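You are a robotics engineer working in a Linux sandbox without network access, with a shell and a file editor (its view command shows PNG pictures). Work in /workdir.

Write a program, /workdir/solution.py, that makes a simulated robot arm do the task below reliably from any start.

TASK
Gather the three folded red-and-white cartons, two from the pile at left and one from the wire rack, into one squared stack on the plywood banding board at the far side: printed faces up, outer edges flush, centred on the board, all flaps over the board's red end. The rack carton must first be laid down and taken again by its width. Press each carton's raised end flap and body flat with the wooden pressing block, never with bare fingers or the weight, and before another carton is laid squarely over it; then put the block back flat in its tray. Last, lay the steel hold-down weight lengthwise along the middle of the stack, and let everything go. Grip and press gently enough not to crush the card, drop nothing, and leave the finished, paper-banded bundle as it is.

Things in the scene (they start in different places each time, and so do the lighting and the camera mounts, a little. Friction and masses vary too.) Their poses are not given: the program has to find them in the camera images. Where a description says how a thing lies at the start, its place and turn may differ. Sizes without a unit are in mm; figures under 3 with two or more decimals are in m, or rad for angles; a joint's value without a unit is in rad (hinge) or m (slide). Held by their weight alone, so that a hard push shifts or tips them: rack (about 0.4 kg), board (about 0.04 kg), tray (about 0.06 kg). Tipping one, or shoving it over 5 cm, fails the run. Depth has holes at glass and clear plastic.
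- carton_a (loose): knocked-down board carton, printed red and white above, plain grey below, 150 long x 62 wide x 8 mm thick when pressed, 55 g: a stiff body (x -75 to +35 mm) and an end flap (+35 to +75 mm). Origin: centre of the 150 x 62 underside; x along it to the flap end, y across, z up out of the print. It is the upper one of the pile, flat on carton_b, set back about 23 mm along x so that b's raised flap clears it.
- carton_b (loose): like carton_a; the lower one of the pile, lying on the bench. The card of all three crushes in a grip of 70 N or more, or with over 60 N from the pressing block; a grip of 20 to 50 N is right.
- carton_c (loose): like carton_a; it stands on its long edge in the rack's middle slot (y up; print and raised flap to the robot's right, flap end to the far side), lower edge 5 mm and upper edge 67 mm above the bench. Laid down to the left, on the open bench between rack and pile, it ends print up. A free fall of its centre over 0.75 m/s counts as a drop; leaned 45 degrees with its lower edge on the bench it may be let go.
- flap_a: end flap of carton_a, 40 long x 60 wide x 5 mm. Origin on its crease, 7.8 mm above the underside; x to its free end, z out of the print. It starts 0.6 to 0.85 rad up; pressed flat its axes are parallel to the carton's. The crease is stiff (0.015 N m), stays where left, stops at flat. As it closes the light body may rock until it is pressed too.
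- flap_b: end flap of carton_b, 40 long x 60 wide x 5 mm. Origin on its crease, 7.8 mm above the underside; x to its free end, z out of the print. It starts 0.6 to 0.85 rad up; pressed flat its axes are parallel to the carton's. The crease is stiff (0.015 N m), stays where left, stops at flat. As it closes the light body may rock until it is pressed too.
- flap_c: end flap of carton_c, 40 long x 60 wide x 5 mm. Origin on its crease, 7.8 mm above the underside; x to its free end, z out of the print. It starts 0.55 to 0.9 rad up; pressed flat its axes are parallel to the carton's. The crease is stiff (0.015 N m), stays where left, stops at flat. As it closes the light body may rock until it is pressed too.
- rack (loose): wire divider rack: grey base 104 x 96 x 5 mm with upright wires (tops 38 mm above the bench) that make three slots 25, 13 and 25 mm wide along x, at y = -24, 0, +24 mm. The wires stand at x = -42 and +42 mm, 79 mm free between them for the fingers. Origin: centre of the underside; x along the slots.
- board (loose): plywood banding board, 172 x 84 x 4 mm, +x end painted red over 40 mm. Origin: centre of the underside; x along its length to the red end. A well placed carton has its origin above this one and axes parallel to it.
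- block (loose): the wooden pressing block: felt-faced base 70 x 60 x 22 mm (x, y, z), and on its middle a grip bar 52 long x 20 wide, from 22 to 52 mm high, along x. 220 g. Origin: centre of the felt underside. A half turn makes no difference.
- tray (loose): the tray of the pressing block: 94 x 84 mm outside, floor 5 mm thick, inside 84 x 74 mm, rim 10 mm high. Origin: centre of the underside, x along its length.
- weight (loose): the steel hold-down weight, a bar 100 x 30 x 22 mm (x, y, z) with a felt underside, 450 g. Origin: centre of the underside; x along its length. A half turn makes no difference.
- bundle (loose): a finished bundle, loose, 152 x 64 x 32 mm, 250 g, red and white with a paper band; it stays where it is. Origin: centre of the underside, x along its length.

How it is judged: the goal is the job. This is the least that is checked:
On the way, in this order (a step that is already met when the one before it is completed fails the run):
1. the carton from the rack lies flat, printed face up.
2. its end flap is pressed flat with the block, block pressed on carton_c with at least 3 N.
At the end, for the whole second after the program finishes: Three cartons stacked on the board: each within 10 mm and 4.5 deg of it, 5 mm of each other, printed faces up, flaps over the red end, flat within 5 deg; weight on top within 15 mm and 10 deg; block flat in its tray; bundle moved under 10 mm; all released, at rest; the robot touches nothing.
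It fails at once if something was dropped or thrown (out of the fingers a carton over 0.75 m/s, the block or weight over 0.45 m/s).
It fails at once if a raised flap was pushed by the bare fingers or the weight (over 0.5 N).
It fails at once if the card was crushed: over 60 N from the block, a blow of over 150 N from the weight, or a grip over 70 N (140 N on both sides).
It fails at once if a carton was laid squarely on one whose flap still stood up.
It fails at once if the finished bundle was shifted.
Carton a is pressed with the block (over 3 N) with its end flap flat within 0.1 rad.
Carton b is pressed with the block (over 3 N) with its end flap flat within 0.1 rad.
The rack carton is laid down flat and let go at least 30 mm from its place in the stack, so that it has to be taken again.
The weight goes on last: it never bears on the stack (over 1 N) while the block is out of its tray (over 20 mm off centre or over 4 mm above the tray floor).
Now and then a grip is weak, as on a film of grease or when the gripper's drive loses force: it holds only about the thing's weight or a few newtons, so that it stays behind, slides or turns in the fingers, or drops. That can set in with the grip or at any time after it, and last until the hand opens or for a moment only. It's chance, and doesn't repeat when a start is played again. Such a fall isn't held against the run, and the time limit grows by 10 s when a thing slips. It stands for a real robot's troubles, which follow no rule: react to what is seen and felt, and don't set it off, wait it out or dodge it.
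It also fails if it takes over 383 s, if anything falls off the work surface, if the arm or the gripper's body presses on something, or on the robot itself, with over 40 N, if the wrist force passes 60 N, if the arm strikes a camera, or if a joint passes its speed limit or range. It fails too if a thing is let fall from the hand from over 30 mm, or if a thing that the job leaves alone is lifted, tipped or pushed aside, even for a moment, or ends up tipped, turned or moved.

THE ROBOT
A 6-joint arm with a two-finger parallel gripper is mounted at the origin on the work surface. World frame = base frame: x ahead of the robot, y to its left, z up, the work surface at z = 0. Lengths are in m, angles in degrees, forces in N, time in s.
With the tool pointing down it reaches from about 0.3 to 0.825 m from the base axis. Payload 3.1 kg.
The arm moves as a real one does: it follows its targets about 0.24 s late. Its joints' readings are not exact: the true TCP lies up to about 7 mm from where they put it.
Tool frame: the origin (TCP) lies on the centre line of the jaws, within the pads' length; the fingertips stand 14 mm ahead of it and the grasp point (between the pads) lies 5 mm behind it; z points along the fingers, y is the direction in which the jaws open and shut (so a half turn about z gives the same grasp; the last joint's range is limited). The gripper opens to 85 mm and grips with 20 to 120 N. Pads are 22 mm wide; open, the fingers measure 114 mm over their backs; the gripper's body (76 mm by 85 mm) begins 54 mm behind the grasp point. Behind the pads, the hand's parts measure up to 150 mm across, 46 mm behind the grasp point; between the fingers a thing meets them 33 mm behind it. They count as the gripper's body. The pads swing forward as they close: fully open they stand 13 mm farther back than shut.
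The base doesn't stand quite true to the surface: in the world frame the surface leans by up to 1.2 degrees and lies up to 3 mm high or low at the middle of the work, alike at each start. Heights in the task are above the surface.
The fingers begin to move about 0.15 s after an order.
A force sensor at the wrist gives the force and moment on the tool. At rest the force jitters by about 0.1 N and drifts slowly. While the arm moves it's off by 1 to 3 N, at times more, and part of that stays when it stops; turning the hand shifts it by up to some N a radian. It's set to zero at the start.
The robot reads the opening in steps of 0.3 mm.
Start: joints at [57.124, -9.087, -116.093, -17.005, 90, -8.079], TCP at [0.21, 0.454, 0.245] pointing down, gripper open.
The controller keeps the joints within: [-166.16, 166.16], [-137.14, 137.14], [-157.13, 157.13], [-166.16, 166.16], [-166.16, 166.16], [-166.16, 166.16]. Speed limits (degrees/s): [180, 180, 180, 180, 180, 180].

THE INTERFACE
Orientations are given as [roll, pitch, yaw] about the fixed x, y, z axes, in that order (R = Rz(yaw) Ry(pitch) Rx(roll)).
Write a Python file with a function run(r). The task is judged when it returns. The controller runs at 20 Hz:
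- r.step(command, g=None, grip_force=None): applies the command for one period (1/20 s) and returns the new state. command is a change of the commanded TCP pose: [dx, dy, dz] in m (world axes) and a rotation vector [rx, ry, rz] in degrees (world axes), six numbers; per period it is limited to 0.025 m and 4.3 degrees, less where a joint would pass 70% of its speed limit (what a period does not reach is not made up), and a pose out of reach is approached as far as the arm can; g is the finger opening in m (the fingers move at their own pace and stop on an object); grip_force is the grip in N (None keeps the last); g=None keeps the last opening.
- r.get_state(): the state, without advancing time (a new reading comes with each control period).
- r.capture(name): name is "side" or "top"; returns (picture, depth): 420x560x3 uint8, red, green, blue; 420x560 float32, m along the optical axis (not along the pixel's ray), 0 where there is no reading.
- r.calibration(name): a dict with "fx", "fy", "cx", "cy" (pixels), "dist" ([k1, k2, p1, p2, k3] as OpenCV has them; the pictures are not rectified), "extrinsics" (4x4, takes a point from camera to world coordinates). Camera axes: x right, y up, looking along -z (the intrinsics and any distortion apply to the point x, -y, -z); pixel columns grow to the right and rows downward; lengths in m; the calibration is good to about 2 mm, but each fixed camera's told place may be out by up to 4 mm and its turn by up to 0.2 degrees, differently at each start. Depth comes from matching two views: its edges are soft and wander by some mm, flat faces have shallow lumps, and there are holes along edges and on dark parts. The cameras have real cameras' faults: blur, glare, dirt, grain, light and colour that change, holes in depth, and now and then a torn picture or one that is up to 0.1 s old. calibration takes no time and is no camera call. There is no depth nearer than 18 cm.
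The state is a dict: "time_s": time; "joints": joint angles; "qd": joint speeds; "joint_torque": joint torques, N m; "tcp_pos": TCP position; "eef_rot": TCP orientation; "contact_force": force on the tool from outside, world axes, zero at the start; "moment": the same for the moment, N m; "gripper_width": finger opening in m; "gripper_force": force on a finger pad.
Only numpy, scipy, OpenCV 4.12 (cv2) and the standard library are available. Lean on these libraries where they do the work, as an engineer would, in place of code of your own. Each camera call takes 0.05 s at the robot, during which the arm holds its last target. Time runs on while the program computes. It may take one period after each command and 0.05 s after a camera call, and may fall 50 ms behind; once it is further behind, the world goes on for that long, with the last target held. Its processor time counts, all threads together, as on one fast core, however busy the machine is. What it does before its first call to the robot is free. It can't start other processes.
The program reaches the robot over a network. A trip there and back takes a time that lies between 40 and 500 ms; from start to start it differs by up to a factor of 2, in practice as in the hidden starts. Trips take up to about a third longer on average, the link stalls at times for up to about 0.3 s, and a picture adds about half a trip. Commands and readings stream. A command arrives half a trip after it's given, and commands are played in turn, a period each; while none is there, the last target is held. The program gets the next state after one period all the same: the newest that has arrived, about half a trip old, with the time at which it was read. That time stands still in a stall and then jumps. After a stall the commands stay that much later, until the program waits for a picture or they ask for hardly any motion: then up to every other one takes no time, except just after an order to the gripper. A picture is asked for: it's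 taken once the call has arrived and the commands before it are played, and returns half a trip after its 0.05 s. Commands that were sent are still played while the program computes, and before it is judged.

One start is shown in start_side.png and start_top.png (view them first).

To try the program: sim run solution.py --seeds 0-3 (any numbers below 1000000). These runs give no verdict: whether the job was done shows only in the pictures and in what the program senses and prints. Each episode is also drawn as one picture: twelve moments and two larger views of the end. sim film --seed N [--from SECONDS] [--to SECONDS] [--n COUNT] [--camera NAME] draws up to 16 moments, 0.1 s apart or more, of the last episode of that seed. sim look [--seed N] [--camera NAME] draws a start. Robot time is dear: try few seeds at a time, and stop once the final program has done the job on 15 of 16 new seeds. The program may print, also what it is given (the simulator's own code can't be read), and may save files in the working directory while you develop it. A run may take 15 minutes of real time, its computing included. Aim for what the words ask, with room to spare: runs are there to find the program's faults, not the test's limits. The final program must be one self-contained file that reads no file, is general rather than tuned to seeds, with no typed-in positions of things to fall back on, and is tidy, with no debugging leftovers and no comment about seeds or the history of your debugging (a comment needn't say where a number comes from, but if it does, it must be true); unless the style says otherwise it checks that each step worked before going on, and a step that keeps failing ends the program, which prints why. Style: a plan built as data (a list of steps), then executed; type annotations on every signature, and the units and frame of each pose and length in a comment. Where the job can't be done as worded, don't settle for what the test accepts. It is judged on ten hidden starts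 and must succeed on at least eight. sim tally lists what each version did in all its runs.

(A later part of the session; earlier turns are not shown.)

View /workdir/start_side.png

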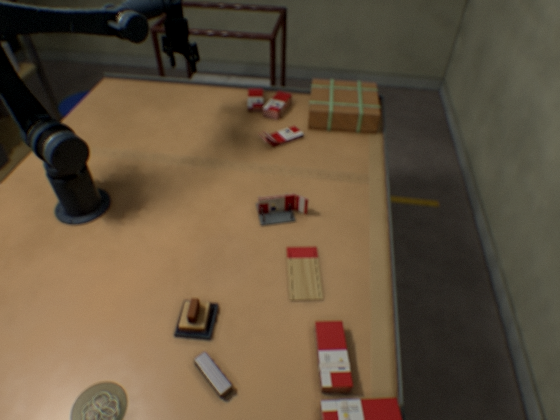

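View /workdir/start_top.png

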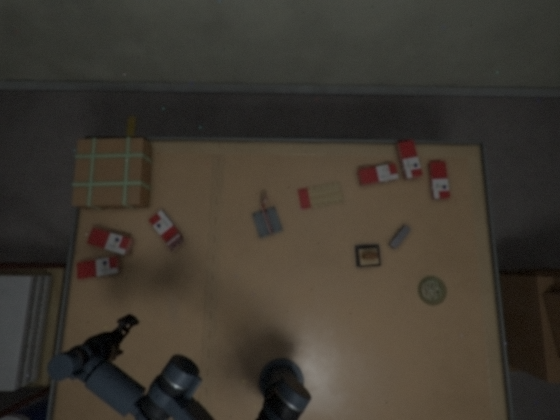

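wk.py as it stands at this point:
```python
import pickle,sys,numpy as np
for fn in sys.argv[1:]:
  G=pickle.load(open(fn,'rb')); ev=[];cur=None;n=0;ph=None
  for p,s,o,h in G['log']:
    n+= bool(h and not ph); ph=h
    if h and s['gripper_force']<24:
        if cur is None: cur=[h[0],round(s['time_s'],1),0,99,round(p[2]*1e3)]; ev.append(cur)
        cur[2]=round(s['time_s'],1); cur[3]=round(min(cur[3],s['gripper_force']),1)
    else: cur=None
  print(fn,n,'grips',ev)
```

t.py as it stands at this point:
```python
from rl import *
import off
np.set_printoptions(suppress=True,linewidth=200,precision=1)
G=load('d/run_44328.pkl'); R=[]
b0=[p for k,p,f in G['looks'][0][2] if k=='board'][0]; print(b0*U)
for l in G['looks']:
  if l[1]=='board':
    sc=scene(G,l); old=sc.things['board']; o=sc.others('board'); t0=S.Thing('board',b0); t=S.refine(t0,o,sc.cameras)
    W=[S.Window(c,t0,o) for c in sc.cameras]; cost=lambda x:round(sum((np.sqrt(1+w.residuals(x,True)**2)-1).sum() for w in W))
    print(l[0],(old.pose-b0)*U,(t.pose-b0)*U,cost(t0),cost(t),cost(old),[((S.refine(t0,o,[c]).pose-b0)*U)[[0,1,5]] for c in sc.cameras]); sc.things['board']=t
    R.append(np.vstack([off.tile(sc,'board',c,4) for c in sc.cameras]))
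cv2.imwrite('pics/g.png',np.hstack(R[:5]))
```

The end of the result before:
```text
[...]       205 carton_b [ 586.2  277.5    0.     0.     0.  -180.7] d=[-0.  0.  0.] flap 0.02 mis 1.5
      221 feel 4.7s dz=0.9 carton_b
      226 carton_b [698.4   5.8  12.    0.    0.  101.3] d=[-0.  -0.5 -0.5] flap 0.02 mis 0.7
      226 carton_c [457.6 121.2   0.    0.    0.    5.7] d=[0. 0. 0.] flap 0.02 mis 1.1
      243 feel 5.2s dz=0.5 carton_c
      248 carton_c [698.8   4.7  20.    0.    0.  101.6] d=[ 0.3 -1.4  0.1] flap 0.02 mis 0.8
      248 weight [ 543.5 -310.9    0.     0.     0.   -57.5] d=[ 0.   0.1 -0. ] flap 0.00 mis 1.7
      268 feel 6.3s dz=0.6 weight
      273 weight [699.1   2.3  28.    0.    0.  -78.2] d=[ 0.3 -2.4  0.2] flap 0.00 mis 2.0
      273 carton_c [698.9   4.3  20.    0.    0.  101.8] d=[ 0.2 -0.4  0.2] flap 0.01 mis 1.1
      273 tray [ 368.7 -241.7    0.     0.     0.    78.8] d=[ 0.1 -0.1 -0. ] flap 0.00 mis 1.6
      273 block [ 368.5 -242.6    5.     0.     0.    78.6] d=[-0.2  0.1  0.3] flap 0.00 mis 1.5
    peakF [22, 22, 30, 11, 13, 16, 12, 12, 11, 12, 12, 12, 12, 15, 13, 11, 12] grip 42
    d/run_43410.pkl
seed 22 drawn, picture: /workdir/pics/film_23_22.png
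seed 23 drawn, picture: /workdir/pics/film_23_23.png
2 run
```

```bash
cd /workdir; python3 wk.py d/run_43410.pkl d/run_41644.pkl; grep -E "^seed|bias" o2.txt | cut -c1-60; cat > fin.py <<'E'
# crops of the simulator's own end pictures around the stack
import sys,cv2,numpy as np
R=[]
for f in sys.argv[1:]:
    im=cv2.imread(f); a=cv2.resize(im[850:1010,210:480],None,fx=2.2,fy=2.2,interpolation=cv2.INTER_CUBIC); b=cv2.resize(im[850:1110,760:1000],(325,352),interpolation=cv2.INTER_CUBIC)
    t=np.hstack([a[:352],b]); cv2.putText(t,f.split('_')[-1][:-4],(5,25),0,.9,(255,255,255),2); R.append(t)
if len(R)%2: R.append(R[0]*0)
cv2.imwrite('pics/g.png',np.vstack([np.hstack(R[i:i+2]) for i in range(0,len(R),2)]))
E
python3 fin.py pics/film_20_20.png pics/film_21_21.png pics/film_23_2?.png pics/film_17_1?.png
```

View /workdir/pics/g.png

```bash
cd /workdir; cat -n solution.py | sed -n '1,640p' | cut -c3-
```

```text
d/run_43410.pkl 8 grips [['block', 88.4, 88.4, 21.4, 65], ['carton_a', 195.3, 195.8, 3.2, 35]]
d/run_41644.pkl 8 grips [['carton_c', 235.7, 236.5, 0.0, 4]]
seed 22: ran (292.8 s, 6.02 s of it while the program comput
      bias [0. 0.] plane [-13.7  -9.6  12.9]
      bias [0. 0.] plane [-13.7  -9.6  11.6]
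      bias [0. 0.] plane [-13.3  -9.9  11.6]
      bias [0. 0.] plane [-13.9 -10.5  12. ]
      bias [0.9 3.4] plane [-13.9 -10.5  12. ]
      bias [1.  3.5] plane [-13.9 -10.5  12. ]
      bias [1.  3.6] plane [-13.9 -10.5  12. ]
      bias [0.7 3.8] plane [-13.9 -10.5  12. ]
seed 23: ran (278.12 s, 5.37 s of it while the program compu
      bias [0. 0.] plane [-14.1 -10.5  11.4]
      bias [0. 0.] plane [-14.1 -10.5  12.1]
      bias [0. 0.] plane [-14.1 -10.5  12.1]
      bias [0. 0.] plane [-13.9 -10.3  11.9]
      bias [1.7 2.9] plane [-13.9 -10.3  11.9]
      bias [1.4 3. ] plane [-13.9 -10.3  11.9]
      bias [1.5 3.2] plane [-13.9 -10.3  11.9]
      bias [1.1 3.7] plane [-13.9 -10.3  11.9]
seed 22 drawn, picture: /workdir/pics/film_23_22.png
seed 23 drawn, picture: /workdir/pics/film_23_23.png
```

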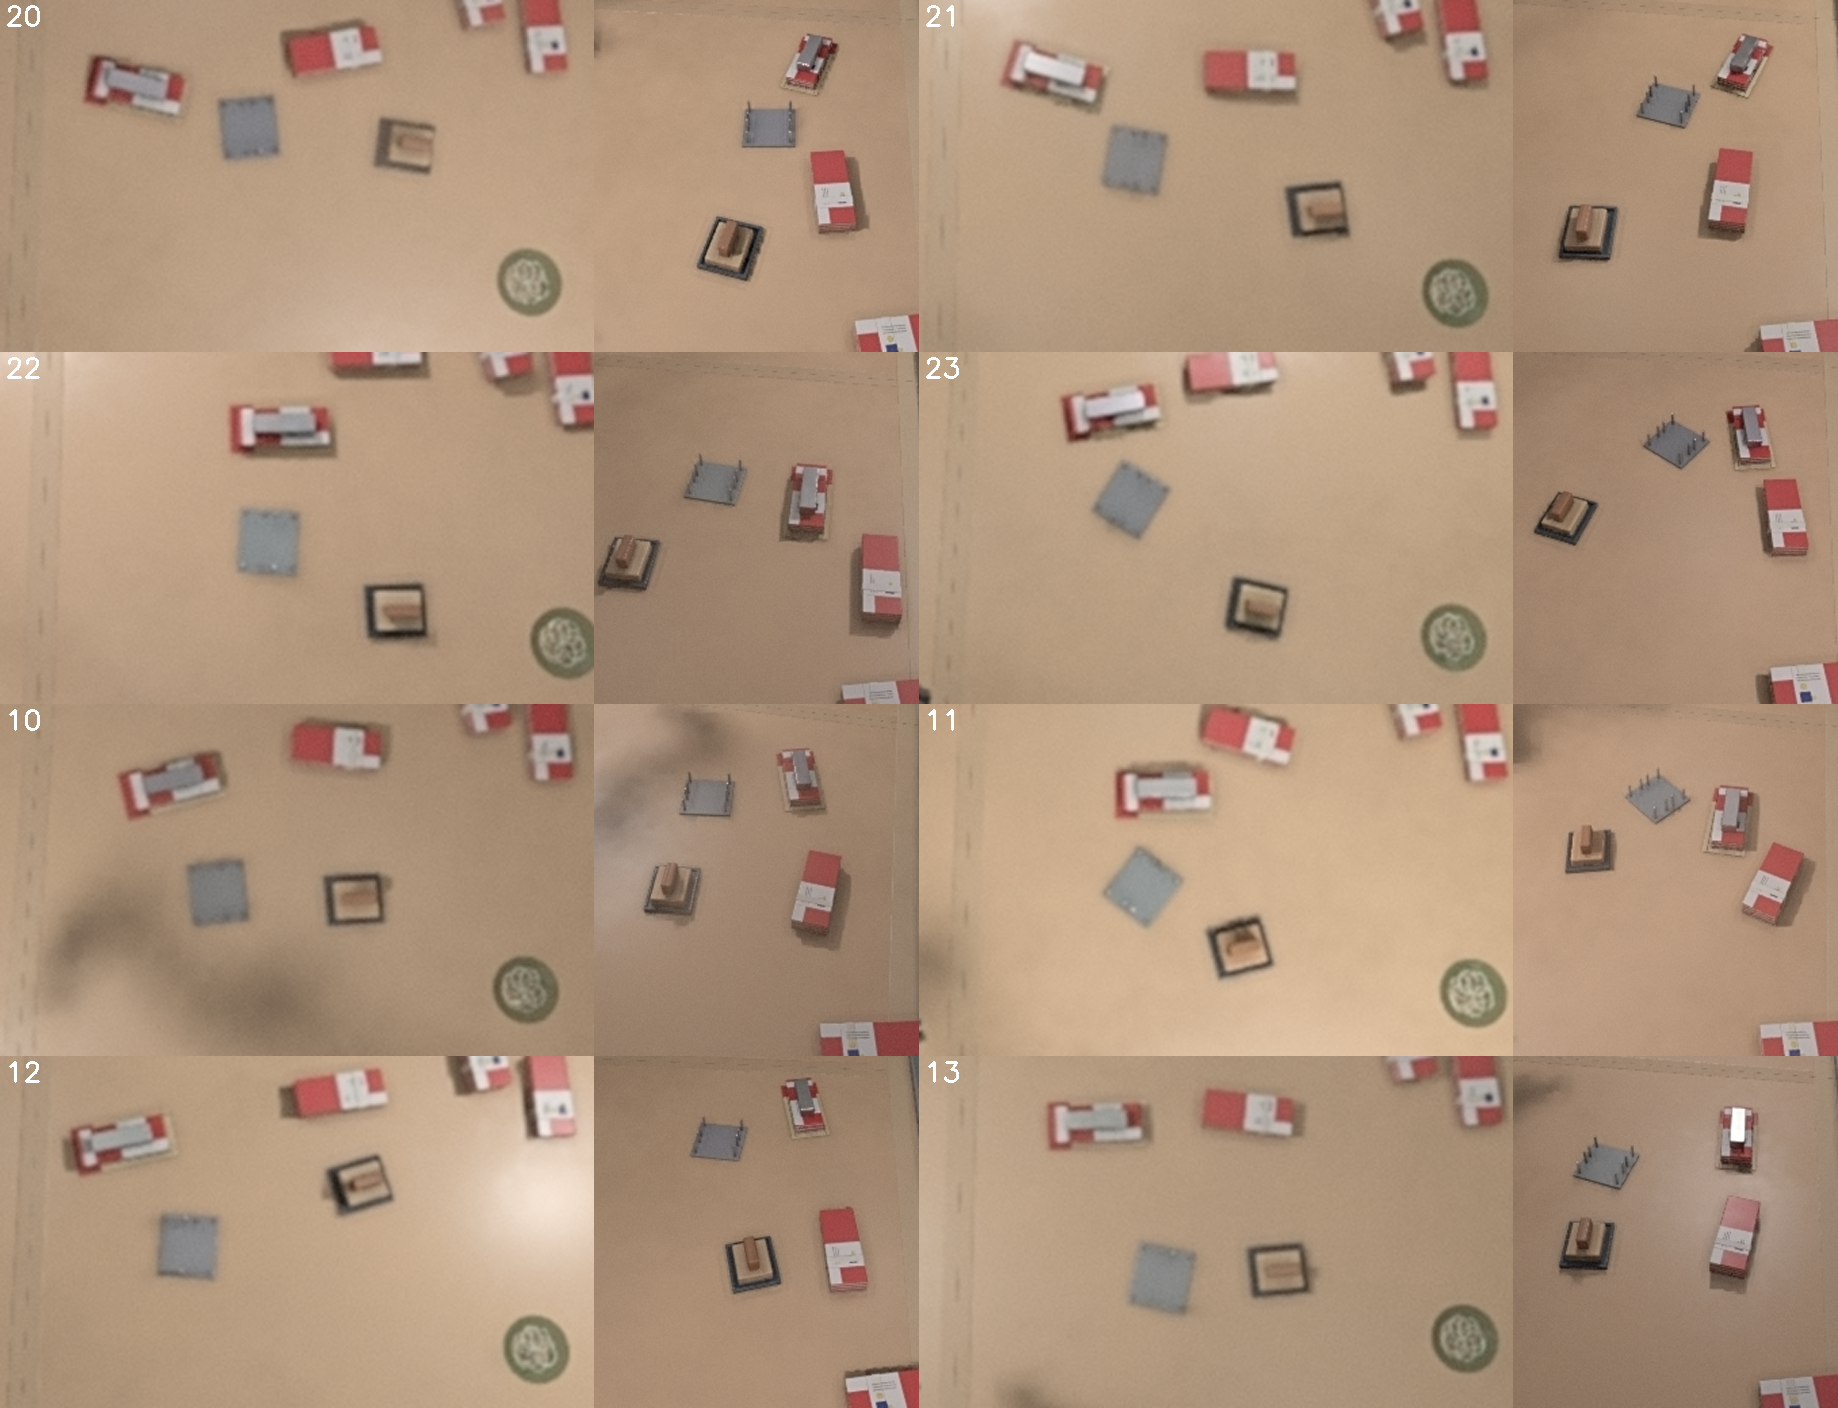

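```text
   1	"""Stack three folded cartons on the banding board, pressed flat, and weigh them down.
   2	
   3	Units: m, rad, N and s, unless a comment says otherwise.
   4	Frames:
   5	  world  the robot's base frame.
   6	  bench  the world frame tilted and lifted so that the work surface is z = 0.
   7	  own    the frame of one thing, as the task describes it.
   8	A pose is [x, y, z, roll, pitch, yaw] in the bench frame, R = Rz(yaw) Ry(pitch) Rx(roll).
   9	The hand's pose is that of the shut fingertips; roll = pitch = 0 points it straight down.
  10	"""
  11	from __future__ import annotations
  12	
  13	from dataclasses import dataclass, replace
  14	from functools import partial
  15	from typing import Any, Callable, Iterable, Sequence
  16	
  17	import cv2
  18	import numpy as np
  19	from scipy import ndimage
  20	from scipy.optimize import least_squares
  21	from scipy.spatial.transform import Rotation
  22	
  23	Array = np.ndarray
  24	X, Y, Z, ROLL, PITCH, YAW = range(6)
  25	PERIOD = 0.05  # s
  26	
  27	
  28	class Failure(Exception):
  29	    """The job cannot go on."""
  30	
  31	
  32	class Mishap(Exception):
  33	    """An attempt went wrong, but another one may be made after a fresh look."""
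  34	
  35	
  36	# ---------------------------------------------------------------- geometry
  37	
  38	def pose_of(x: float = 0.0, y: float = 0.0, z: float = 0.0,
  39	            roll: float = 0.0, pitch: float = 0.0, yaw: float = 0.0) -> Array:
  40	    return np.array([x, y, z, roll, pitch, yaw], float)
  41	
  42	
  43	def matrix(pose: Array) -> Array:
  44	    """The 4x4 transform of a pose."""
  45	    out = np.eye(4)
  46	    out[:3, :3] = Rotation.from_euler("xyz", pose[3:]).as_matrix()
  47	    out[:3, 3] = pose[:3]
  48	    return out
  49	
  50	
  51	def apply(transform: Array, points: Array) -> Array:
  52	    return points @ transform[:3, :3].T + transform[:3, 3]
  53	
  54	
  55	def shifted(pose: Array, x: float = 0.0, y: float = 0.0, z: float = 0.0) -> Array:
  56	    """The pose moved along its own axes (m)."""
  57	    return np.r_[apply(matrix(pose), np.array([x, y, z])), pose[3:]]
  58	
  59	
  60	def at_height(pose: Array, z: float) -> Array:
  61	    """The pose moved vertically to z (m, bench frame)."""
  62	    return np.r_[pose[:2], z, pose[3:]]
  63	
  64	
  65	def wrap(angle: Any, period: float = 2 * np.pi) -> Any:
  66	    return (angle + period / 2) % period - period / 2
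  67	
  68	
  69	def heading(yaw: float) -> Array:
  70	    return np.array([np.cos(yaw), np.sin(yaw)])
  71	
  72	
  73	def lay_out(local: Array, xy: Array, yaw: float) -> Array:
  74	    """Points local (n, 2), turned by yaw and put at each of xy (m, 2): (m, n, 2), m, bench frame."""
  75	    return xy[:, None] + local @ np.array([heading(yaw), heading(yaw + np.pi / 2)])
  76	
  77	
  78	def lattice(xs: Array, ys: Array) -> Array:
  79	    return np.stack(np.meshgrid(xs, ys, indexing="ij"), -1).reshape(-1, 2)
  80	
  81	
  82	def plane_frame(plane: Array) -> Array:
  83	    """Transform from the frame of the plane z = plane . (x, y, 1) to the frame it is given in."""
  84	    return matrix(pose_of(z=plane[2], roll=np.arctan(plane[1]), pitch=-np.arctan(plane[0])))
  85	
  86	
  87	def arc(start: Array, end: Array, share: Array) -> Array:
  88	    """Points (..., n, 2) from start to end (..., 2), even in distance and bearing from the base."""
  89	    ends = [np.log(p[..., :1] + 1j * p[..., 1:2]) for p in (start, end)]
  90	    points = np.exp(ends[0] + (ends[1] - ends[0]) * share)
  91	    return np.stack([points.real, points.imag], -1)
  92	
  93	
  94	# ---------------------------------------------------------------- the things
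  95	
  96	Box = tuple[float, float, float, float, float]  # m, own frame: x and y of centre, length, width, top
  97	Patch = tuple[float, float, float, float]       # m, own frame: x from, x to, y from, y to
  98	
  99	CARTON_WIDTH, CARTON_THICK = 0.062, 0.008  # m
 100	CREASE_X, CREASE_Z, FLAP_LENGTH = 0.035, 0.0078, 0.040  # m, carton's own frame
 101	PILE_SETBACK = 0.023  # m, of carton_a from carton_b along their x
 102	RACK_FLOOR, RACK_TOP, TRAY_FLOOR = 0.005, 0.038, 0.005  # m above the bench
 103	FLAP_RAISED = 0.72  # rad, first guess at the angle of a flap that has not been pressed
 104	LEVEL = 0.04  # rad, a thing seen tilted less than this lies flat
 105	FLAP_FLAT = 0.09  # rad, a flap seen lower than this is flat
 106	
 107	
 108	@dataclass(frozen=True)
 109	class Shape:
 110	    """Boxes, given with the height of their undersides (m, own frame), and the print on the first."""
 111	    boxes: tuple[tuple[Box, float], ...]
 112	    red: tuple[Patch, ...] = ()
 113	    blue: tuple[Patch, ...] = ()
 114	
 115	
 116	CARTON = Shape((((-0.020, 0, 0.110, CARTON_WIDTH, CARTON_THICK), 0),),
 117	               red=((-0.075, -0.0462, -0.031, 0.0105), (0.005, 0.035, -0.031, 0.031)),
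 118	               blue=((-0.0355, -0.0235, -0.018, -0.006),))
 119	FLAP = Shape((((0.020, 0, FLAP_LENGTH, 0.060, 0.0), -0.005),),
 120	             red=((0.0, 0.0127, -0.030, 0.030), (0.0327, 0.040, -0.030, 0.030)))
 121	SHAPES = {
 122	    "carton_a": CARTON, "carton_b": CARTON, "carton_c": CARTON,
 123	    "board": Shape((((0, 0, 0.172, 0.084, 0.004), 0),), red=((0.046, 0.086, -0.042, 0.042),)),
 124	    "rack": Shape((((0, 0, 0.104, 0.096, RACK_FLOOR), 0),)),
 125	    "tray": Shape((((0, 0, 0.094, 0.084, 0.009), 0),)),
 126	    "block": Shape((((0, 0, 0.070, 0.060, 0.022), 0), ((0, 0, 0.052, 0.020, 0.052), 0.022))),
 127	    "weight": Shape((((0, 0, 0.100, 0.030, 0.022), 0),)),
 128	}
 129	
 130	
 131	@dataclass(frozen=True)
 132	class Thing:
 133	    name: str
 134	    pose: Array  # of its origin, bench frame
 135	    flap: float = 0.0  # rad above flat; cartons only
 136	
 137	    @property
 138	    def is_carton(self) -> bool:
 139	        return SHAPES[self.name] is CARTON
 140	
 141	    @property
 142	    def tilt(self) -> float:
 143	        """Angle between its z and the bench's (rad)."""
 144	        return float(np.arccos(np.clip(matrix(self.pose)[2, 2], -1, 1)))
 145	
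 146	    @property
 147	    def top(self) -> float:
 148	        """Height (m, bench frame) of its first box, were it to lie flat."""
 149	        return float(self.pose[Z] + SHAPES[self.name].boxes[0][0][4])
 150	
 151	    def parts(self) -> list[tuple[Shape, Array]]:
 152	        """Its rigid parts, each with the transform from the part's frame to the bench frame."""
 153	        frame = matrix(self.pose)
 154	        parts = [(SHAPES[self.name], frame)]
 155	        if self.is_carton:
 156	            parts.append((FLAP, frame @ matrix(pose_of(CREASE_X, 0, CREASE_Z, pitch=-self.flap))))
 157	        return parts
 158	
 159	
 160	@dataclass(frozen=True)
 161	class Face:
 162	    corners: Array  # (4, 3), m, bench frame, anticlockwise seen from outside
 163	    layer: int  # boxes of a higher layer hide those of a lower one
 164	    ink: str = ""  # "" on the side of a box, else the colour of a patch printed on one
 165	
 166	
 167	BOX_SIDES = ((1, 5, 7, 3), (0, 2, 6, 4), (0, 4, 5, 1), (2, 3, 7, 6), (0, 1, 3, 2), (4, 6, 7, 5))
 168	
 169	
 170	def faces_of(thing: Thing) -> list[Face]:
 171	    faces = []
 172	    for shape, frame in thing.parts():
 173	        for layer, ((x, y, length, width, top), bottom) in enumerate(shape.boxes):
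 174	            corners = apply(frame, np.array([[x + i * length, y + j * width, z] for i in (-0.5, 0.5)
 175	                                             for j in (-0.5, 0.5) for z in (bottom, top)]))
 176	            faces += [Face(corners[list(side)], layer) for side in BOX_SIDES]
 177	        top = shape.boxes[0][0][4]
 178	        for ink, patches in (("red" if shape is not FLAP else "flap red", shape.red), ("blue", shape.blue)):
 179	            for x0, x1, y0, y1 in patches:
 180	                corners = np.array([[x0, y0, top], [x1, y0, top], [x1, y1, top], [x0, y1, top]])
 181	                faces.append(Face(apply(frame, corners), 0, ink))
 182	    return faces
 183	
 184	
 185	def normal_of(face: Face) -> Array:
 186	    (ax, ay, az), (bx, by, bz) = face.corners[1] - face.corners[0], face.corners[3] - face.corners[0]
 187	    normal = np.array([ay * bz - az * by, az * bx - ax * bz, ax * by - ay * bx])
 188	    return normal / np.linalg.norm(normal)
 189	
 190	
 191	def from_above(things: Iterable[Thing], xy: Array) -> tuple[Array, Array]:
 192	    """Height (m, bench frame) of the modelled things at points xy (..., 2), and whether it is red there."""
 193	    height, red = np.zeros(xy.shape[:-1]), np.zeros(xy.shape[:-1])
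 194	    for face in (face for thing in things for face in faces_of(thing)):
 195	        if normal_of(face)[2] > 0.1:
 196	            origin, edges = face.corners[0], face.corners[[1, 3]] - face.corners[0]
 197	            share = (xy - origin[:2]) @ np.linalg.inv(edges[:, :2])
 198	            z = origin[2] + share @ edges[:, 2]
 199	            on_top = (np.abs(share - 0.5).max(-1) <= 0.5) & (z > height - 1e-6)
 200	            height[on_top], red[on_top] = z[on_top], "red" in face.ink
 201	    return height, red
 202	
 203	
 204	def footing(thing: Thing, extent: float = 0.3) -> Array:
 205	    """Points (n, 2) (m, bench frame) under the thing, up to extent times its size from its middle."""
 206	    x, _, length, width, _ = SHAPES[thing.name].boxes[0][0]
 207	    spread = np.linspace(-extent, extent, 5)
 208	    return lay_out(lattice(x + spread * length, spread * width), thing.pose[None, :2], thing.pose[YAW])[0]
 209	
 210	
 211	def support_under(thing: Thing, others: Iterable[Thing]) -> float:
 212	    """Height (m, bench frame) at which the thing would lie flat on the others."""
 213	    heights = [float(np.median(from_above([other], footing(thing))[0])) for other in others
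 214	               if other.name != "tray"]
 215	    trays = [other for other in others if other.name == "tray"]
 216	    if np.median(from_above(trays, footing(thing))[0]) > 0:
 217	        heights.append(TRAY_FLOOR)
 218	    return max(heights, default=0.0)
 219	
 220	
 221	def pile_at(pose: Array) -> list[Thing]:
 222	    return [Thing("carton_b", shifted(pose, x=PILE_SETBACK), FLAP_RAISED),
 223	            Thing("carton_a", shifted(pose, z=CARTON_THICK), FLAP_RAISED)]
 224	
 225	
 226	def rack_at(pose: Array) -> list[Thing]:
 227	    pose = np.r_[pose[:YAW], wrap(pose[YAW], np.pi)]  # the flap end is on the far side
 228	    standing = shifted(pose, 0.020, CARTON_THICK / 2, RACK_FLOOR + CARTON_WIDTH / 2)
 229	    return [Thing("rack", pose), Thing("carton_c", standing + pose_of(roll=np.pi / 2), FLAP_RAISED)]
 230	
 231	
 232	def tray_at(pose: Array) -> list[Thing]:
 233	    return [Thing("tray", pose), Thing("block", shifted(pose, z=TRAY_FLOOR))]
 234	
 235	
 236	def alone_at(name: str, flap: float, pose: Array) -> list[Thing]:
 237	    return [Thing(name, pose, flap)]
 238	
 239	
 240	Group = Callable[[Array], list[Thing]]  # things that lie together, from the pose of the group
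 241	GROUPS_AT_START: dict[str, Group] = {
 242	    "pile": pile_at, "rack": rack_at, "tray": tray_at,
 243	    "weight": partial(alone_at, "weight", 0.0), "board": partial(alone_at, "board", 0.0)}
 244	
 245	
 246	# ---------------------------------------------------------------- seeing
 247	
 248	CELL = 0.004  # m, of the maps
 249	MAP_X, MAP_Y = np.arange(0.16, 0.92, CELL), np.arange(-0.76, 0.76, CELL)  # m, bench frame
 250	MAP_XY = lattice(MAP_X, MAP_Y).reshape(len(MAP_X), len(MAP_Y), 2)
 251	REACH = (0.30, 0.82)  # m from the base axis
 252	BLUR = {"top": 1.7, "side": 1.2}  # pixels, standard deviation
 253	COLOUR_NOISE, HEIGHT_NOISE = 0.025, 0.003  # share of the bench's brightness; m
 254	
 255	
 256	def cells(xy: Array) -> tuple[Array, Array]:
 257	    """Map indices of points xy (..., 2) (m, bench frame)."""
 258	    return tuple(np.clip(((xy[..., i] - axis[0]) / CELL + 0.5).astype(int), 0, len(axis) - 1)
 259	                 for i, axis in enumerate((MAP_X, MAP_Y)))
 260	
 261	
 262	def widened(heights: Array, radius: float) -> Array:
 263	    """A height map with everything on it grown by radius (m)."""
 264	    size = 2 * int(round(radius / CELL)) + 1
 265	    return cv2.dilate(heights.astype(np.float32), cv2.getStructuringElement(cv2.MORPH_ELLIPSE, (size, size)))
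 266	
 267	
 268	class Camera:
 269	    """A fixed camera and its latest picture."""
 270	
 271	    def __init__(self, robot: Any, name: str) -> None:
 272	        told = robot.calibration(name)
 273	        self.robot, self.name = robot, name
 274	        self.lens = np.array([[told["fx"], 0, told["cx"]], [0, told["fy"], told["cy"]], [0, 0, 1]])
 275	        self.distortion = np.array(told["dist"], float)
 276	        # From OpenCV's camera axes to the world frame; to the bench frame after Scene.survey.
 277	        self.frame = np.array(told["extrinsics"], float) @ np.diag([1, -1, -1, 1])
 278	        self.colour = self.depth = self.rays = np.empty(0)
 279	
 280	    def expose(self, count: int) -> None:
 281	        """Average count pictures; depth is NaN where most of them have no reading."""
 282	        pictures, depths = map(np.array, zip(*(self.robot.capture(self.name) for _ in range(count))))
 283	        self.colour = pictures.mean(0, dtype=np.float32)
 284	        seen = (depths > 0).sum(0)
 285	        self.depth = np.where(2 * seen >= count, depths.sum(0) / np.maximum(seen, 1), np.nan)
 286	        if not self.rays.size:
 287	            rows, columns = self.depth.shape
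 288	            pixels = lattice(np.arange(float(rows)), np.arange(float(columns)))[:, None, ::-1].copy()
 289	            flat = cv2.undistortPoints(pixels, self.lens, self.distortion).reshape(rows, columns, 2)
 290	            self.rays = np.dstack([flat, np.ones((rows, columns))])
 291	
 292	    def cloud(self) -> Array:
 293	        return apply(self.frame, self.rays * self.depth[..., None])
 294	
 295	    def project(self, points: Array) -> Array:
 296	        """Pixels (..., 2) (column, row) of points (..., 3) (m, bench frame)."""
 297	        local = apply(np.linalg.inv(self.frame), points.reshape(-1, 3))
 298	        pixels, _ = cv2.projectPoints(local, np.zeros(3), np.zeros(3), self.lens, self.distortion)
 299	        return pixels.reshape(points.shape[:-1] + (2,))
 300	
 301	    def bench_plane(self) -> Array:
 302	        """The work surface as z = plane . (x, y, 1) (m, world frame), as this camera sees it."""
 303	        points = self.cloud()[::2, ::2].reshape(-1, 3)
 304	        points = points[np.all(np.abs(points - [0.55, 0, 0]) < [0.25, 0.5, 0.03], axis=1)]
 305	        design, keep = np.c_[points[:, :2], np.ones(len(points))], np.ones(len(points), bool)
 306	        for _ in range(8):
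 307	            plane = np.linalg.lstsq(design[keep], points[keep, 2], rcond=None)[0]
 308	            error = points[:, 2] - design @ plane
 309	            keep = np.abs(error) < 2.5 * error[keep].std()
 310	        return plane
 311	
 312	    def maps(self) -> tuple[Array, Array]:
< truncated lines 313-392 >
...        regions, height, clear, shown = [], 0.0, 1.0, own.opacity
 393	        for drawing in reversed(self.under + [own] + self.over):
 394	            if drawing is own:
 395	                shown = shown * clear
 396	            regions.append(drawing.regions * clear)
 397	            height = height + drawing.height * clear
 398	            clear = clear * (1 - drawing.opacity)
 399	        basis = np.vstack(regions + [self.shading]).astype(float)
 400	        basis = basis[np.abs(basis).max(1) > 0.01]
 401	        colours = np.linalg.solve(basis @ basis.T + 0.3 * np.eye(len(basis)), basis @ self.colour)
 402	        return self.colour - basis.T @ colours, np.where(self.has_depth, self.height - height, 0), shown
 403	
 404	    def residuals(self, thing: Thing, level: bool) -> Array:
 405	        """Errors in units of their noise; with level, a height error common to all pixels is forgiven."""
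 406	        colour, height, _ = self.compare(thing)
 407	        if level:
 408	            height = height - self.has_depth * np.clip(height, -0.004, 0.004).mean()
 409	        return np.r_[colour.ravel() / COLOUR_NOISE, height / HEIGHT_NOISE]
 410	
 411	
 412	def refine(thing: Thing, others: Sequence[Thing], cameras: Sequence[Camera], free: bool = False) -> Thing:
 413	    """Fit x, y, yaw and the flap to the pictures; with free also z, roll and pitch."""
 414	    axes = [X, Y, YAW] + [Z, ROLL, PITCH] * free + [6] * thing.is_carton
 415	    scale = np.array([0.001, 0.001, 0.001, 0.03, 0.02, 0.02, 0.05])[axes]  # m or rad per unit
 416	    for _ in range(3):
 417	        start = np.r_[thing.pose, thing.flap]
 418	        windows = [window for camera in cameras if (window := Window(camera, thing, others)).usable]
 419	        if not windows:
 420	            break
 421	
 422	        def varied(change: Array) -> Thing:
 423	            values = start.copy()
 424	            values[axes] += change * scale
 425	            return Thing(thing.name, values[:6], float(values[6]))
 426	
 427	        def residuals(change: Array) -> Array:
 428	            return np.concatenate([window.residuals(varied(change), not free) for window in windows] + [0.1 * change])
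 429	
 430	        def jacobian(change: Array) -> Array:
 431	            base = residuals(change)
 432	            return np.array([(residuals(change + step) - base) / 0.1 for step in 0.1 * np.eye(len(axes))]).T
 433	
 434	        change = least_squares(residuals, np.zeros(len(axes)), jacobian, loss="soft_l1", x_scale=3.0,
 435	                               ftol=3e-4, max_nfev=10).x
 436	        thing = varied(change)
 437	        if np.abs(change).max() < 4:
 438	            break
 439	    return thing
 440	
 441	
 442	def misfit(thing: Thing, others: Sequence[Thing], cameras: Sequence[Camera]) -> float:
 443	    """Typical height error (m) over what is visible of the thing, after smoothing out the noise."""
 444	    errors = []
 445	    for camera in cameras:
 446	        window = Window(camera, thing, others)
 447	        if window.usable:
 448	            _, height, shown = window.compare(thing)
 449	            used = (shown > 0.7) & window.has_depth
 450	            if used.sum() >= 20:
 451	                design = window.shading[:, used].T
 452	                errors.append(np.sqrt(np.mean((design @ np.linalg.lstsq(design, height[used], rcond=None)[0]) ** 2)))
 453	    return float(np.mean(errors)) if errors else np.inf
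 454	
 455	
 456	def search(group: Group, height: Array, redness: Array, ground: Array, slack: float) -> list[tuple[float, Array]]:
 457	    """The likeliest few (cost, pose) for a group of things that stands on ground, or up to slack (m) above it.
 458	
 459	    height and ground are height maps (m, bench frame)."""
 460	    things = group(pose_of())
 461	    xs, ys = np.arange(-0.12, 0.12, 0.002), np.arange(-0.08, 0.08, 0.002)
 462	    local = lattice(xs, ys)
 463	    sharp, red = (layer.reshape(len(xs), len(ys)) for layer in from_above(things, local))
 464	    model, red = (ndimage.gaussian_filter(layer, 1.8).ravel() for layer in (sharp, red))
 465	    body = sharp > 0
 466	    draw = partial(np.random.default_rng(0).choice, replace=False)
 467	    inner = np.r_[draw(np.flatnonzero(ndimage.binary_erosion(body, iterations=2)), 90),
 468	                  draw(np.flatnonzero(model > 0.7 * model.max()), 40)]
 469	    ring = draw(np.flatnonzero(ndimage.binary_dilation(body, iterations=6) ^ ndimage.binary_dilation(body, iterations=3)), 50)
 470	    rise = (height - ground).astype(np.float32)
 471	    rise_inside, rise_outside = model[inner].astype(np.float32), min(sharp[body].min(), 0.012)
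 472	    tolerance = 0.003 + 0.25 * rise_inside + 0.3 * ndimage.morphological_gradient(sharp, 5).ravel()[inner]
 473	    printed = any(SHAPES[thing.name].red for thing in things)
 474	    radius = np.linalg.norm(MAP_XY, axis=2)
 475	    plausible = ((ndimage.uniform_filter(rise, 5) > 0.0022) & (rise < model.max() + slack + 0.01)
 476	                 & (radius > REACH[0]) & (radius < REACH[1]) & (np.indices(rise.shape).sum(0) % 2 == 0))
 477	    spots = MAP_XY[plausible]
 478	    if not len(spots):
 479	        return []
 480	
 481	    def costs(xy: Array, yaw: float) -> Array:
 482	        on, around = cells(lay_out(local[inner], xy, yaw)), cells(lay_out(local[ring], xy, yaw))
 483	        error = rise[on] - rise_inside
 484	        error -= np.clip(error, 0, slack)
 485	        cost = np.minimum((error / tolerance) ** 2, 1).mean(1)
 486	        cost += 0.5 * np.clip(rise[around] / rise_outside, 0, 1).mean(1)
 487	        return cost + np.abs(redness[on] - red[inner]).mean(1) * (1.0 if printed else 0.3)
 488	
 489	    coarse = np.radians(np.arange(-180, 180, 20))
 490	    spots = spots[np.argsort(np.min([costs(spots, yaw) for yaw in coarse], axis=0))[:150]]
 491	    fine = np.radians(np.arange(-180, 180, 4))
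 492	    table = np.array([costs(spots, yaw) for yaw in fine])
 493	    found: list[tuple[float, Array]] = []
 494	    for spot in np.argsort(table.min(0)):
 495	        if len(found) < 3 and all(np.linalg.norm(spots[spot] - pose[:2]) > 0.02 for _, pose in found):
 496	            found.append((float(table[:, spot].min()), pose_of(*spots[spot], yaw=fine[table[:, spot].argmin()])))
 497	    return found
 498	
 499	
 500	class Scene:
 501	    """What is known of the things on the bench."""
 502	    MAX_MISFIT = 0.003  # m
 503	    MAX_COST = 0.75
 504	
 505	    def __init__(self, robot: Any) -> None:
 506	        self.cameras = [Camera(robot, "top"), Camera(robot, "side")]
 507	        self.things: dict[str, Thing] = {}
 508	        self.fresh: set[str] = set()  # located in the latest pictures
 509	        self.lost: set[str] = set()  # gripped, and not known to have been put down
 510	        self.stale = False  # something has been touched since the latest pictures
 511	        self.height = self.redness = self.clutter = np.zeros(MAP_XY.shape[:2])
 512	
 513	    def others(self, *names: str) -> list[Thing]:
 514	        return [thing for thing in self.things.values() if thing.name not in names]
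 515	
 516	    def survey(self) -> Array:
 517	        """Find the bench and everything on it; returns the bench's plane (m, world frame)."""
 518	        for camera in self.cameras:
 519	            camera.expose(4)
 520	        planes = [camera.bench_plane() for camera in self.cameras]
 521	        plane = np.mean(planes, axis=0)
 522	        for camera, own in zip(self.cameras, planes):
 523	            eye = apply(np.linalg.inv(plane_frame(plane)), camera.frame[:3, 3])
 524	            camera.frame = np.linalg.inv(plane_frame(own)) @ camera.frame
 525	            camera.frame[:2, 3] = eye[:2]
 526	        self.height, self.redness = self.cameras[0].maps()
 527	        for name, group in GROUPS_AT_START.items():
 528	            found = search(group, self.height, self.redness, from_above(self.others(), MAP_XY)[0], 0.0)
 529	            if not found or found[0][0] > self.MAX_COST:
 530	                raise Failure(f"the {name} is nowhere to be seen")
 531	            self.things.update({thing.name: thing for thing in group(found[0][1])})
 532	        self.register(("carton_a", "board", "block", "weight", "rack"))
 533	        for name in ("carton_c", "rack", "tray", "block", "weight", "board", "carton_b", "carton_a"):
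 534	            self.things[name] = refine(self.things[name], self.others(name), self.cameras)
 535	        self.fresh = set(self.things)
 536	        modelled = widened(from_above(self.others(), MAP_XY)[0], 0.016) > 0
 537	        self.clutter = np.where(modelled | (self.height < 0.008), 0, self.height)
 538	        return plane
 539	
 540	    def register(self, names: Sequence[str]) -> None:
 541	        """Move each camera half of the way to where both see the named things alike."""
 542	        seen = np.array([[refine(self.things[name], self.others(name), [camera]).pose[:2] for name in names]
 543	                         for camera in self.cameras])
 544	        middle = seen.mean(0)
 545	        lever = (middle - middle.mean(0))[:, ::-1] * [-1, 1]
 546	        x, y, turn = least_squares(lambda v: (v[:2] + v[2] * lever - (seen[1] - seen[0]) / 2).ravel() / 0.0005,
 547	                                   np.zeros(3), loss="soft_l1").x
 548	        pivot = matrix(pose_of(*middle.mean(0)))
 549	        for camera, sign in zip(self.cameras, (1, -1)):
 550	            camera.frame = pivot @ matrix(sign * pose_of(x, y, yaw=turn)) @ np.linalg.inv(pivot) @ camera.frame
 551	        for name, xy in zip(names, middle):
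 552	            self.things[name] = replace(self.things[name], pose=np.r_[xy, self.things[name].pose[2:]])
 553	
 554	    def look(self) -> None:
 555	        for camera in self.cameras:
 556	            camera.expose(2)
 557	        self.height, self.redness = self.cameras[0].maps()
 558	        self.fresh, self.stale = set(), False
 559	
 560	    def disturb(self, name: str) -> None:
 561	        """Note that a thing is about to be gripped."""
 562	        self.lost.add(name)
 563	        self.stale = True
 564	
 565	    def expect(self, thing: Thing) -> None:
 566	        """Note where a thing has been put."""
 567	        self.things[thing.name] = thing
 568	        self.lost.discard(thing.name)
 569	
 570	    def locate(self, name: str) -> Thing:
 571	        """The thing in the latest pictures: where it is expected, or else wherever it has got to."""
 572	        if name not in self.fresh:
 573	            ways = (self.find, self.confirm) if name in self.lost else (self.confirm, self.find)
 574	            thing = ways[0](self.things[name]) or ways[1](self.things[name])
 575	            if thing is None:
 576	                raise Mishap(f"{name} is not to be seen lying right side up")
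 577	            self.expect(thing)
 578	            self.fresh.add(name)
 579	        return self.things[name]
 580	
 581	    def confirm(self, guess: Thing, free: bool = False) -> Thing | None:
 582	        """The guess fitted to the pictures, or None if they do not bear it out."""
 583	        others = self.others(guess.name)
 584	        thing = refine(guess, others, self.cameras, free)
 585	        tall = np.ptp([face.corners[:, 2] for face in faces_of(replace(thing, flap=0.0))])
 586	        return thing if misfit(thing, others, self.cameras) < self.MAX_MISFIT + 0.09 * tall else None
 587	
 588	    def find(self, thing: Thing) -> Thing | None:
 589	        """Search the whole bench for a thing that lies right side up, perhaps leaning on others."""
 590	        others = self.others(thing.name)
 591	        ground = np.maximum(from_above(others, MAP_XY)[0], widened(self.clutter, CELL))
 592	        for cost, pose in search(partial(alone_at, thing.name, thing.flap), self.height, self.redness, ground, 0.035):
 593	            if cost > self.MAX_COST:
 594	                break
 595	            guess = replace(thing, pose=pose)
 596	            under = footing(guess)
 597	            lift = self.height[cells(under)] - from_above([guess], under)[0]
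 598	            local = lay_out(under - pose[:2], np.zeros((1, 2)), -pose[YAW])[0]
 599	            slope_x, slope_y, z = least_squares(lambda v: (local @ v[:2] + v[2] - lift) / HEIGHT_NOISE,
 600	                                                [0, 0, np.median(lift)], loss="cauchy").x
 601	            leaning = pose + pose_of(z=z, roll=np.arctan(slope_y), pitch=-np.arctan(slope_x))
 602	            if found := self.confirm(replace(thing, pose=leaning), free=True):
 603	                flat = pose_of(*found.pose[:2], support_under(found, others), yaw=found.pose[YAW])
 604	                even = np.abs(ground[cells(footing(found, 0.45))] - flat[Z]).max() < 0.001
 605	                if found.tilt < (0.15 if even else LEVEL) and abs(found.pose[Z] - flat[Z]) < 0.003:
 606	                    return self.confirm(replace(found, pose=flat)) or found
 607	                return found
 608	        return None
 609	
 610	    def obstacles(self, *ignored: str) -> Array:
 611	        """Height map (m, bench frame) of all but the ignored things, the rack's wires included."""
 612	        heights = np.maximum(self.clutter, from_above(self.others(*ignored), MAP_XY)[0])
 613	        rack = self.things["rack"].pose
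 614	        wires = lattice(np.r_[-0.046:-0.037:0.002, 0.038:0.047:0.002], np.arange(-0.044, 0.045, 0.002))  # m, own frame
 615	        under = cells(lay_out(wires, rack[None, :2], rack[YAW]))
 616	        heights[under] = np.maximum(heights[under], RACK_TOP)
 617	        return heights
 618	
 619	
 620	# ---------------------------------------------------------------- the arm
 621	
 622	START_JOINTS = np.radians([57.124, -9.087, -116.093, -17.005, 90, -8.079])
 623	JOINT_AXES = np.array([[0, 0, 1], [0, 1, 0], [0, -1, 0], [0, 1, 0], [0, 0, 1], [0, -1, 0]], float)
 624	LINKS = np.array([[0, 0.0704, 0.2342], [0, 0, 0.338], [0, 0, 0.3564], [0, 0, 0.2076],
 625	                  [0, -0.2186, 0], [0, 0, 0]])  # m, from each joint to the next, in the frame it turns
 626	FLANGE = np.array([[0, -1, 0], [0, 0, -1], [1, 0, 0]], float)  # tool axes in the last joint's frame
 627	HAND_TO_TOOL = matrix(pose_of(z=0.014, roll=np.pi))
 628	SHORTFALL = 0.0035  # m by which the cameras see the hand nearer the base than the corrected joints put it
 629	WRIST_LIMIT = np.radians(156)  # of the last joint, with a margin
 630	TRAVEL_Z = 0.095  # m, bench frame: the empty hand clears everything at this height
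 631	PARK = pose_of(0.25, 0.30, 0.15)  # out of both cameras' way
 632	FAST, CARRY, SLOW = 0.25, 0.16, 0.07  # m/s, mean over a move
 633	TURN_RATE = np.radians(48)  # rad/s, mean over a move
 634	FEEL_SPEED, CREEP = 0.008, 0.0008  # m/s, fastest and slowest descent by feel
 635	BREAK_AWAY = 0.012  # m, a rise that overcomes the joints' friction and ends a contact
 636	JAW_SPEED = 0.05  # m/s, near a thing
 637	PRESS_FORCE = 14.0  # N
 638	
 639	
 640	def kinematics(joints: Array) -> tuple[Array, Array]:
```

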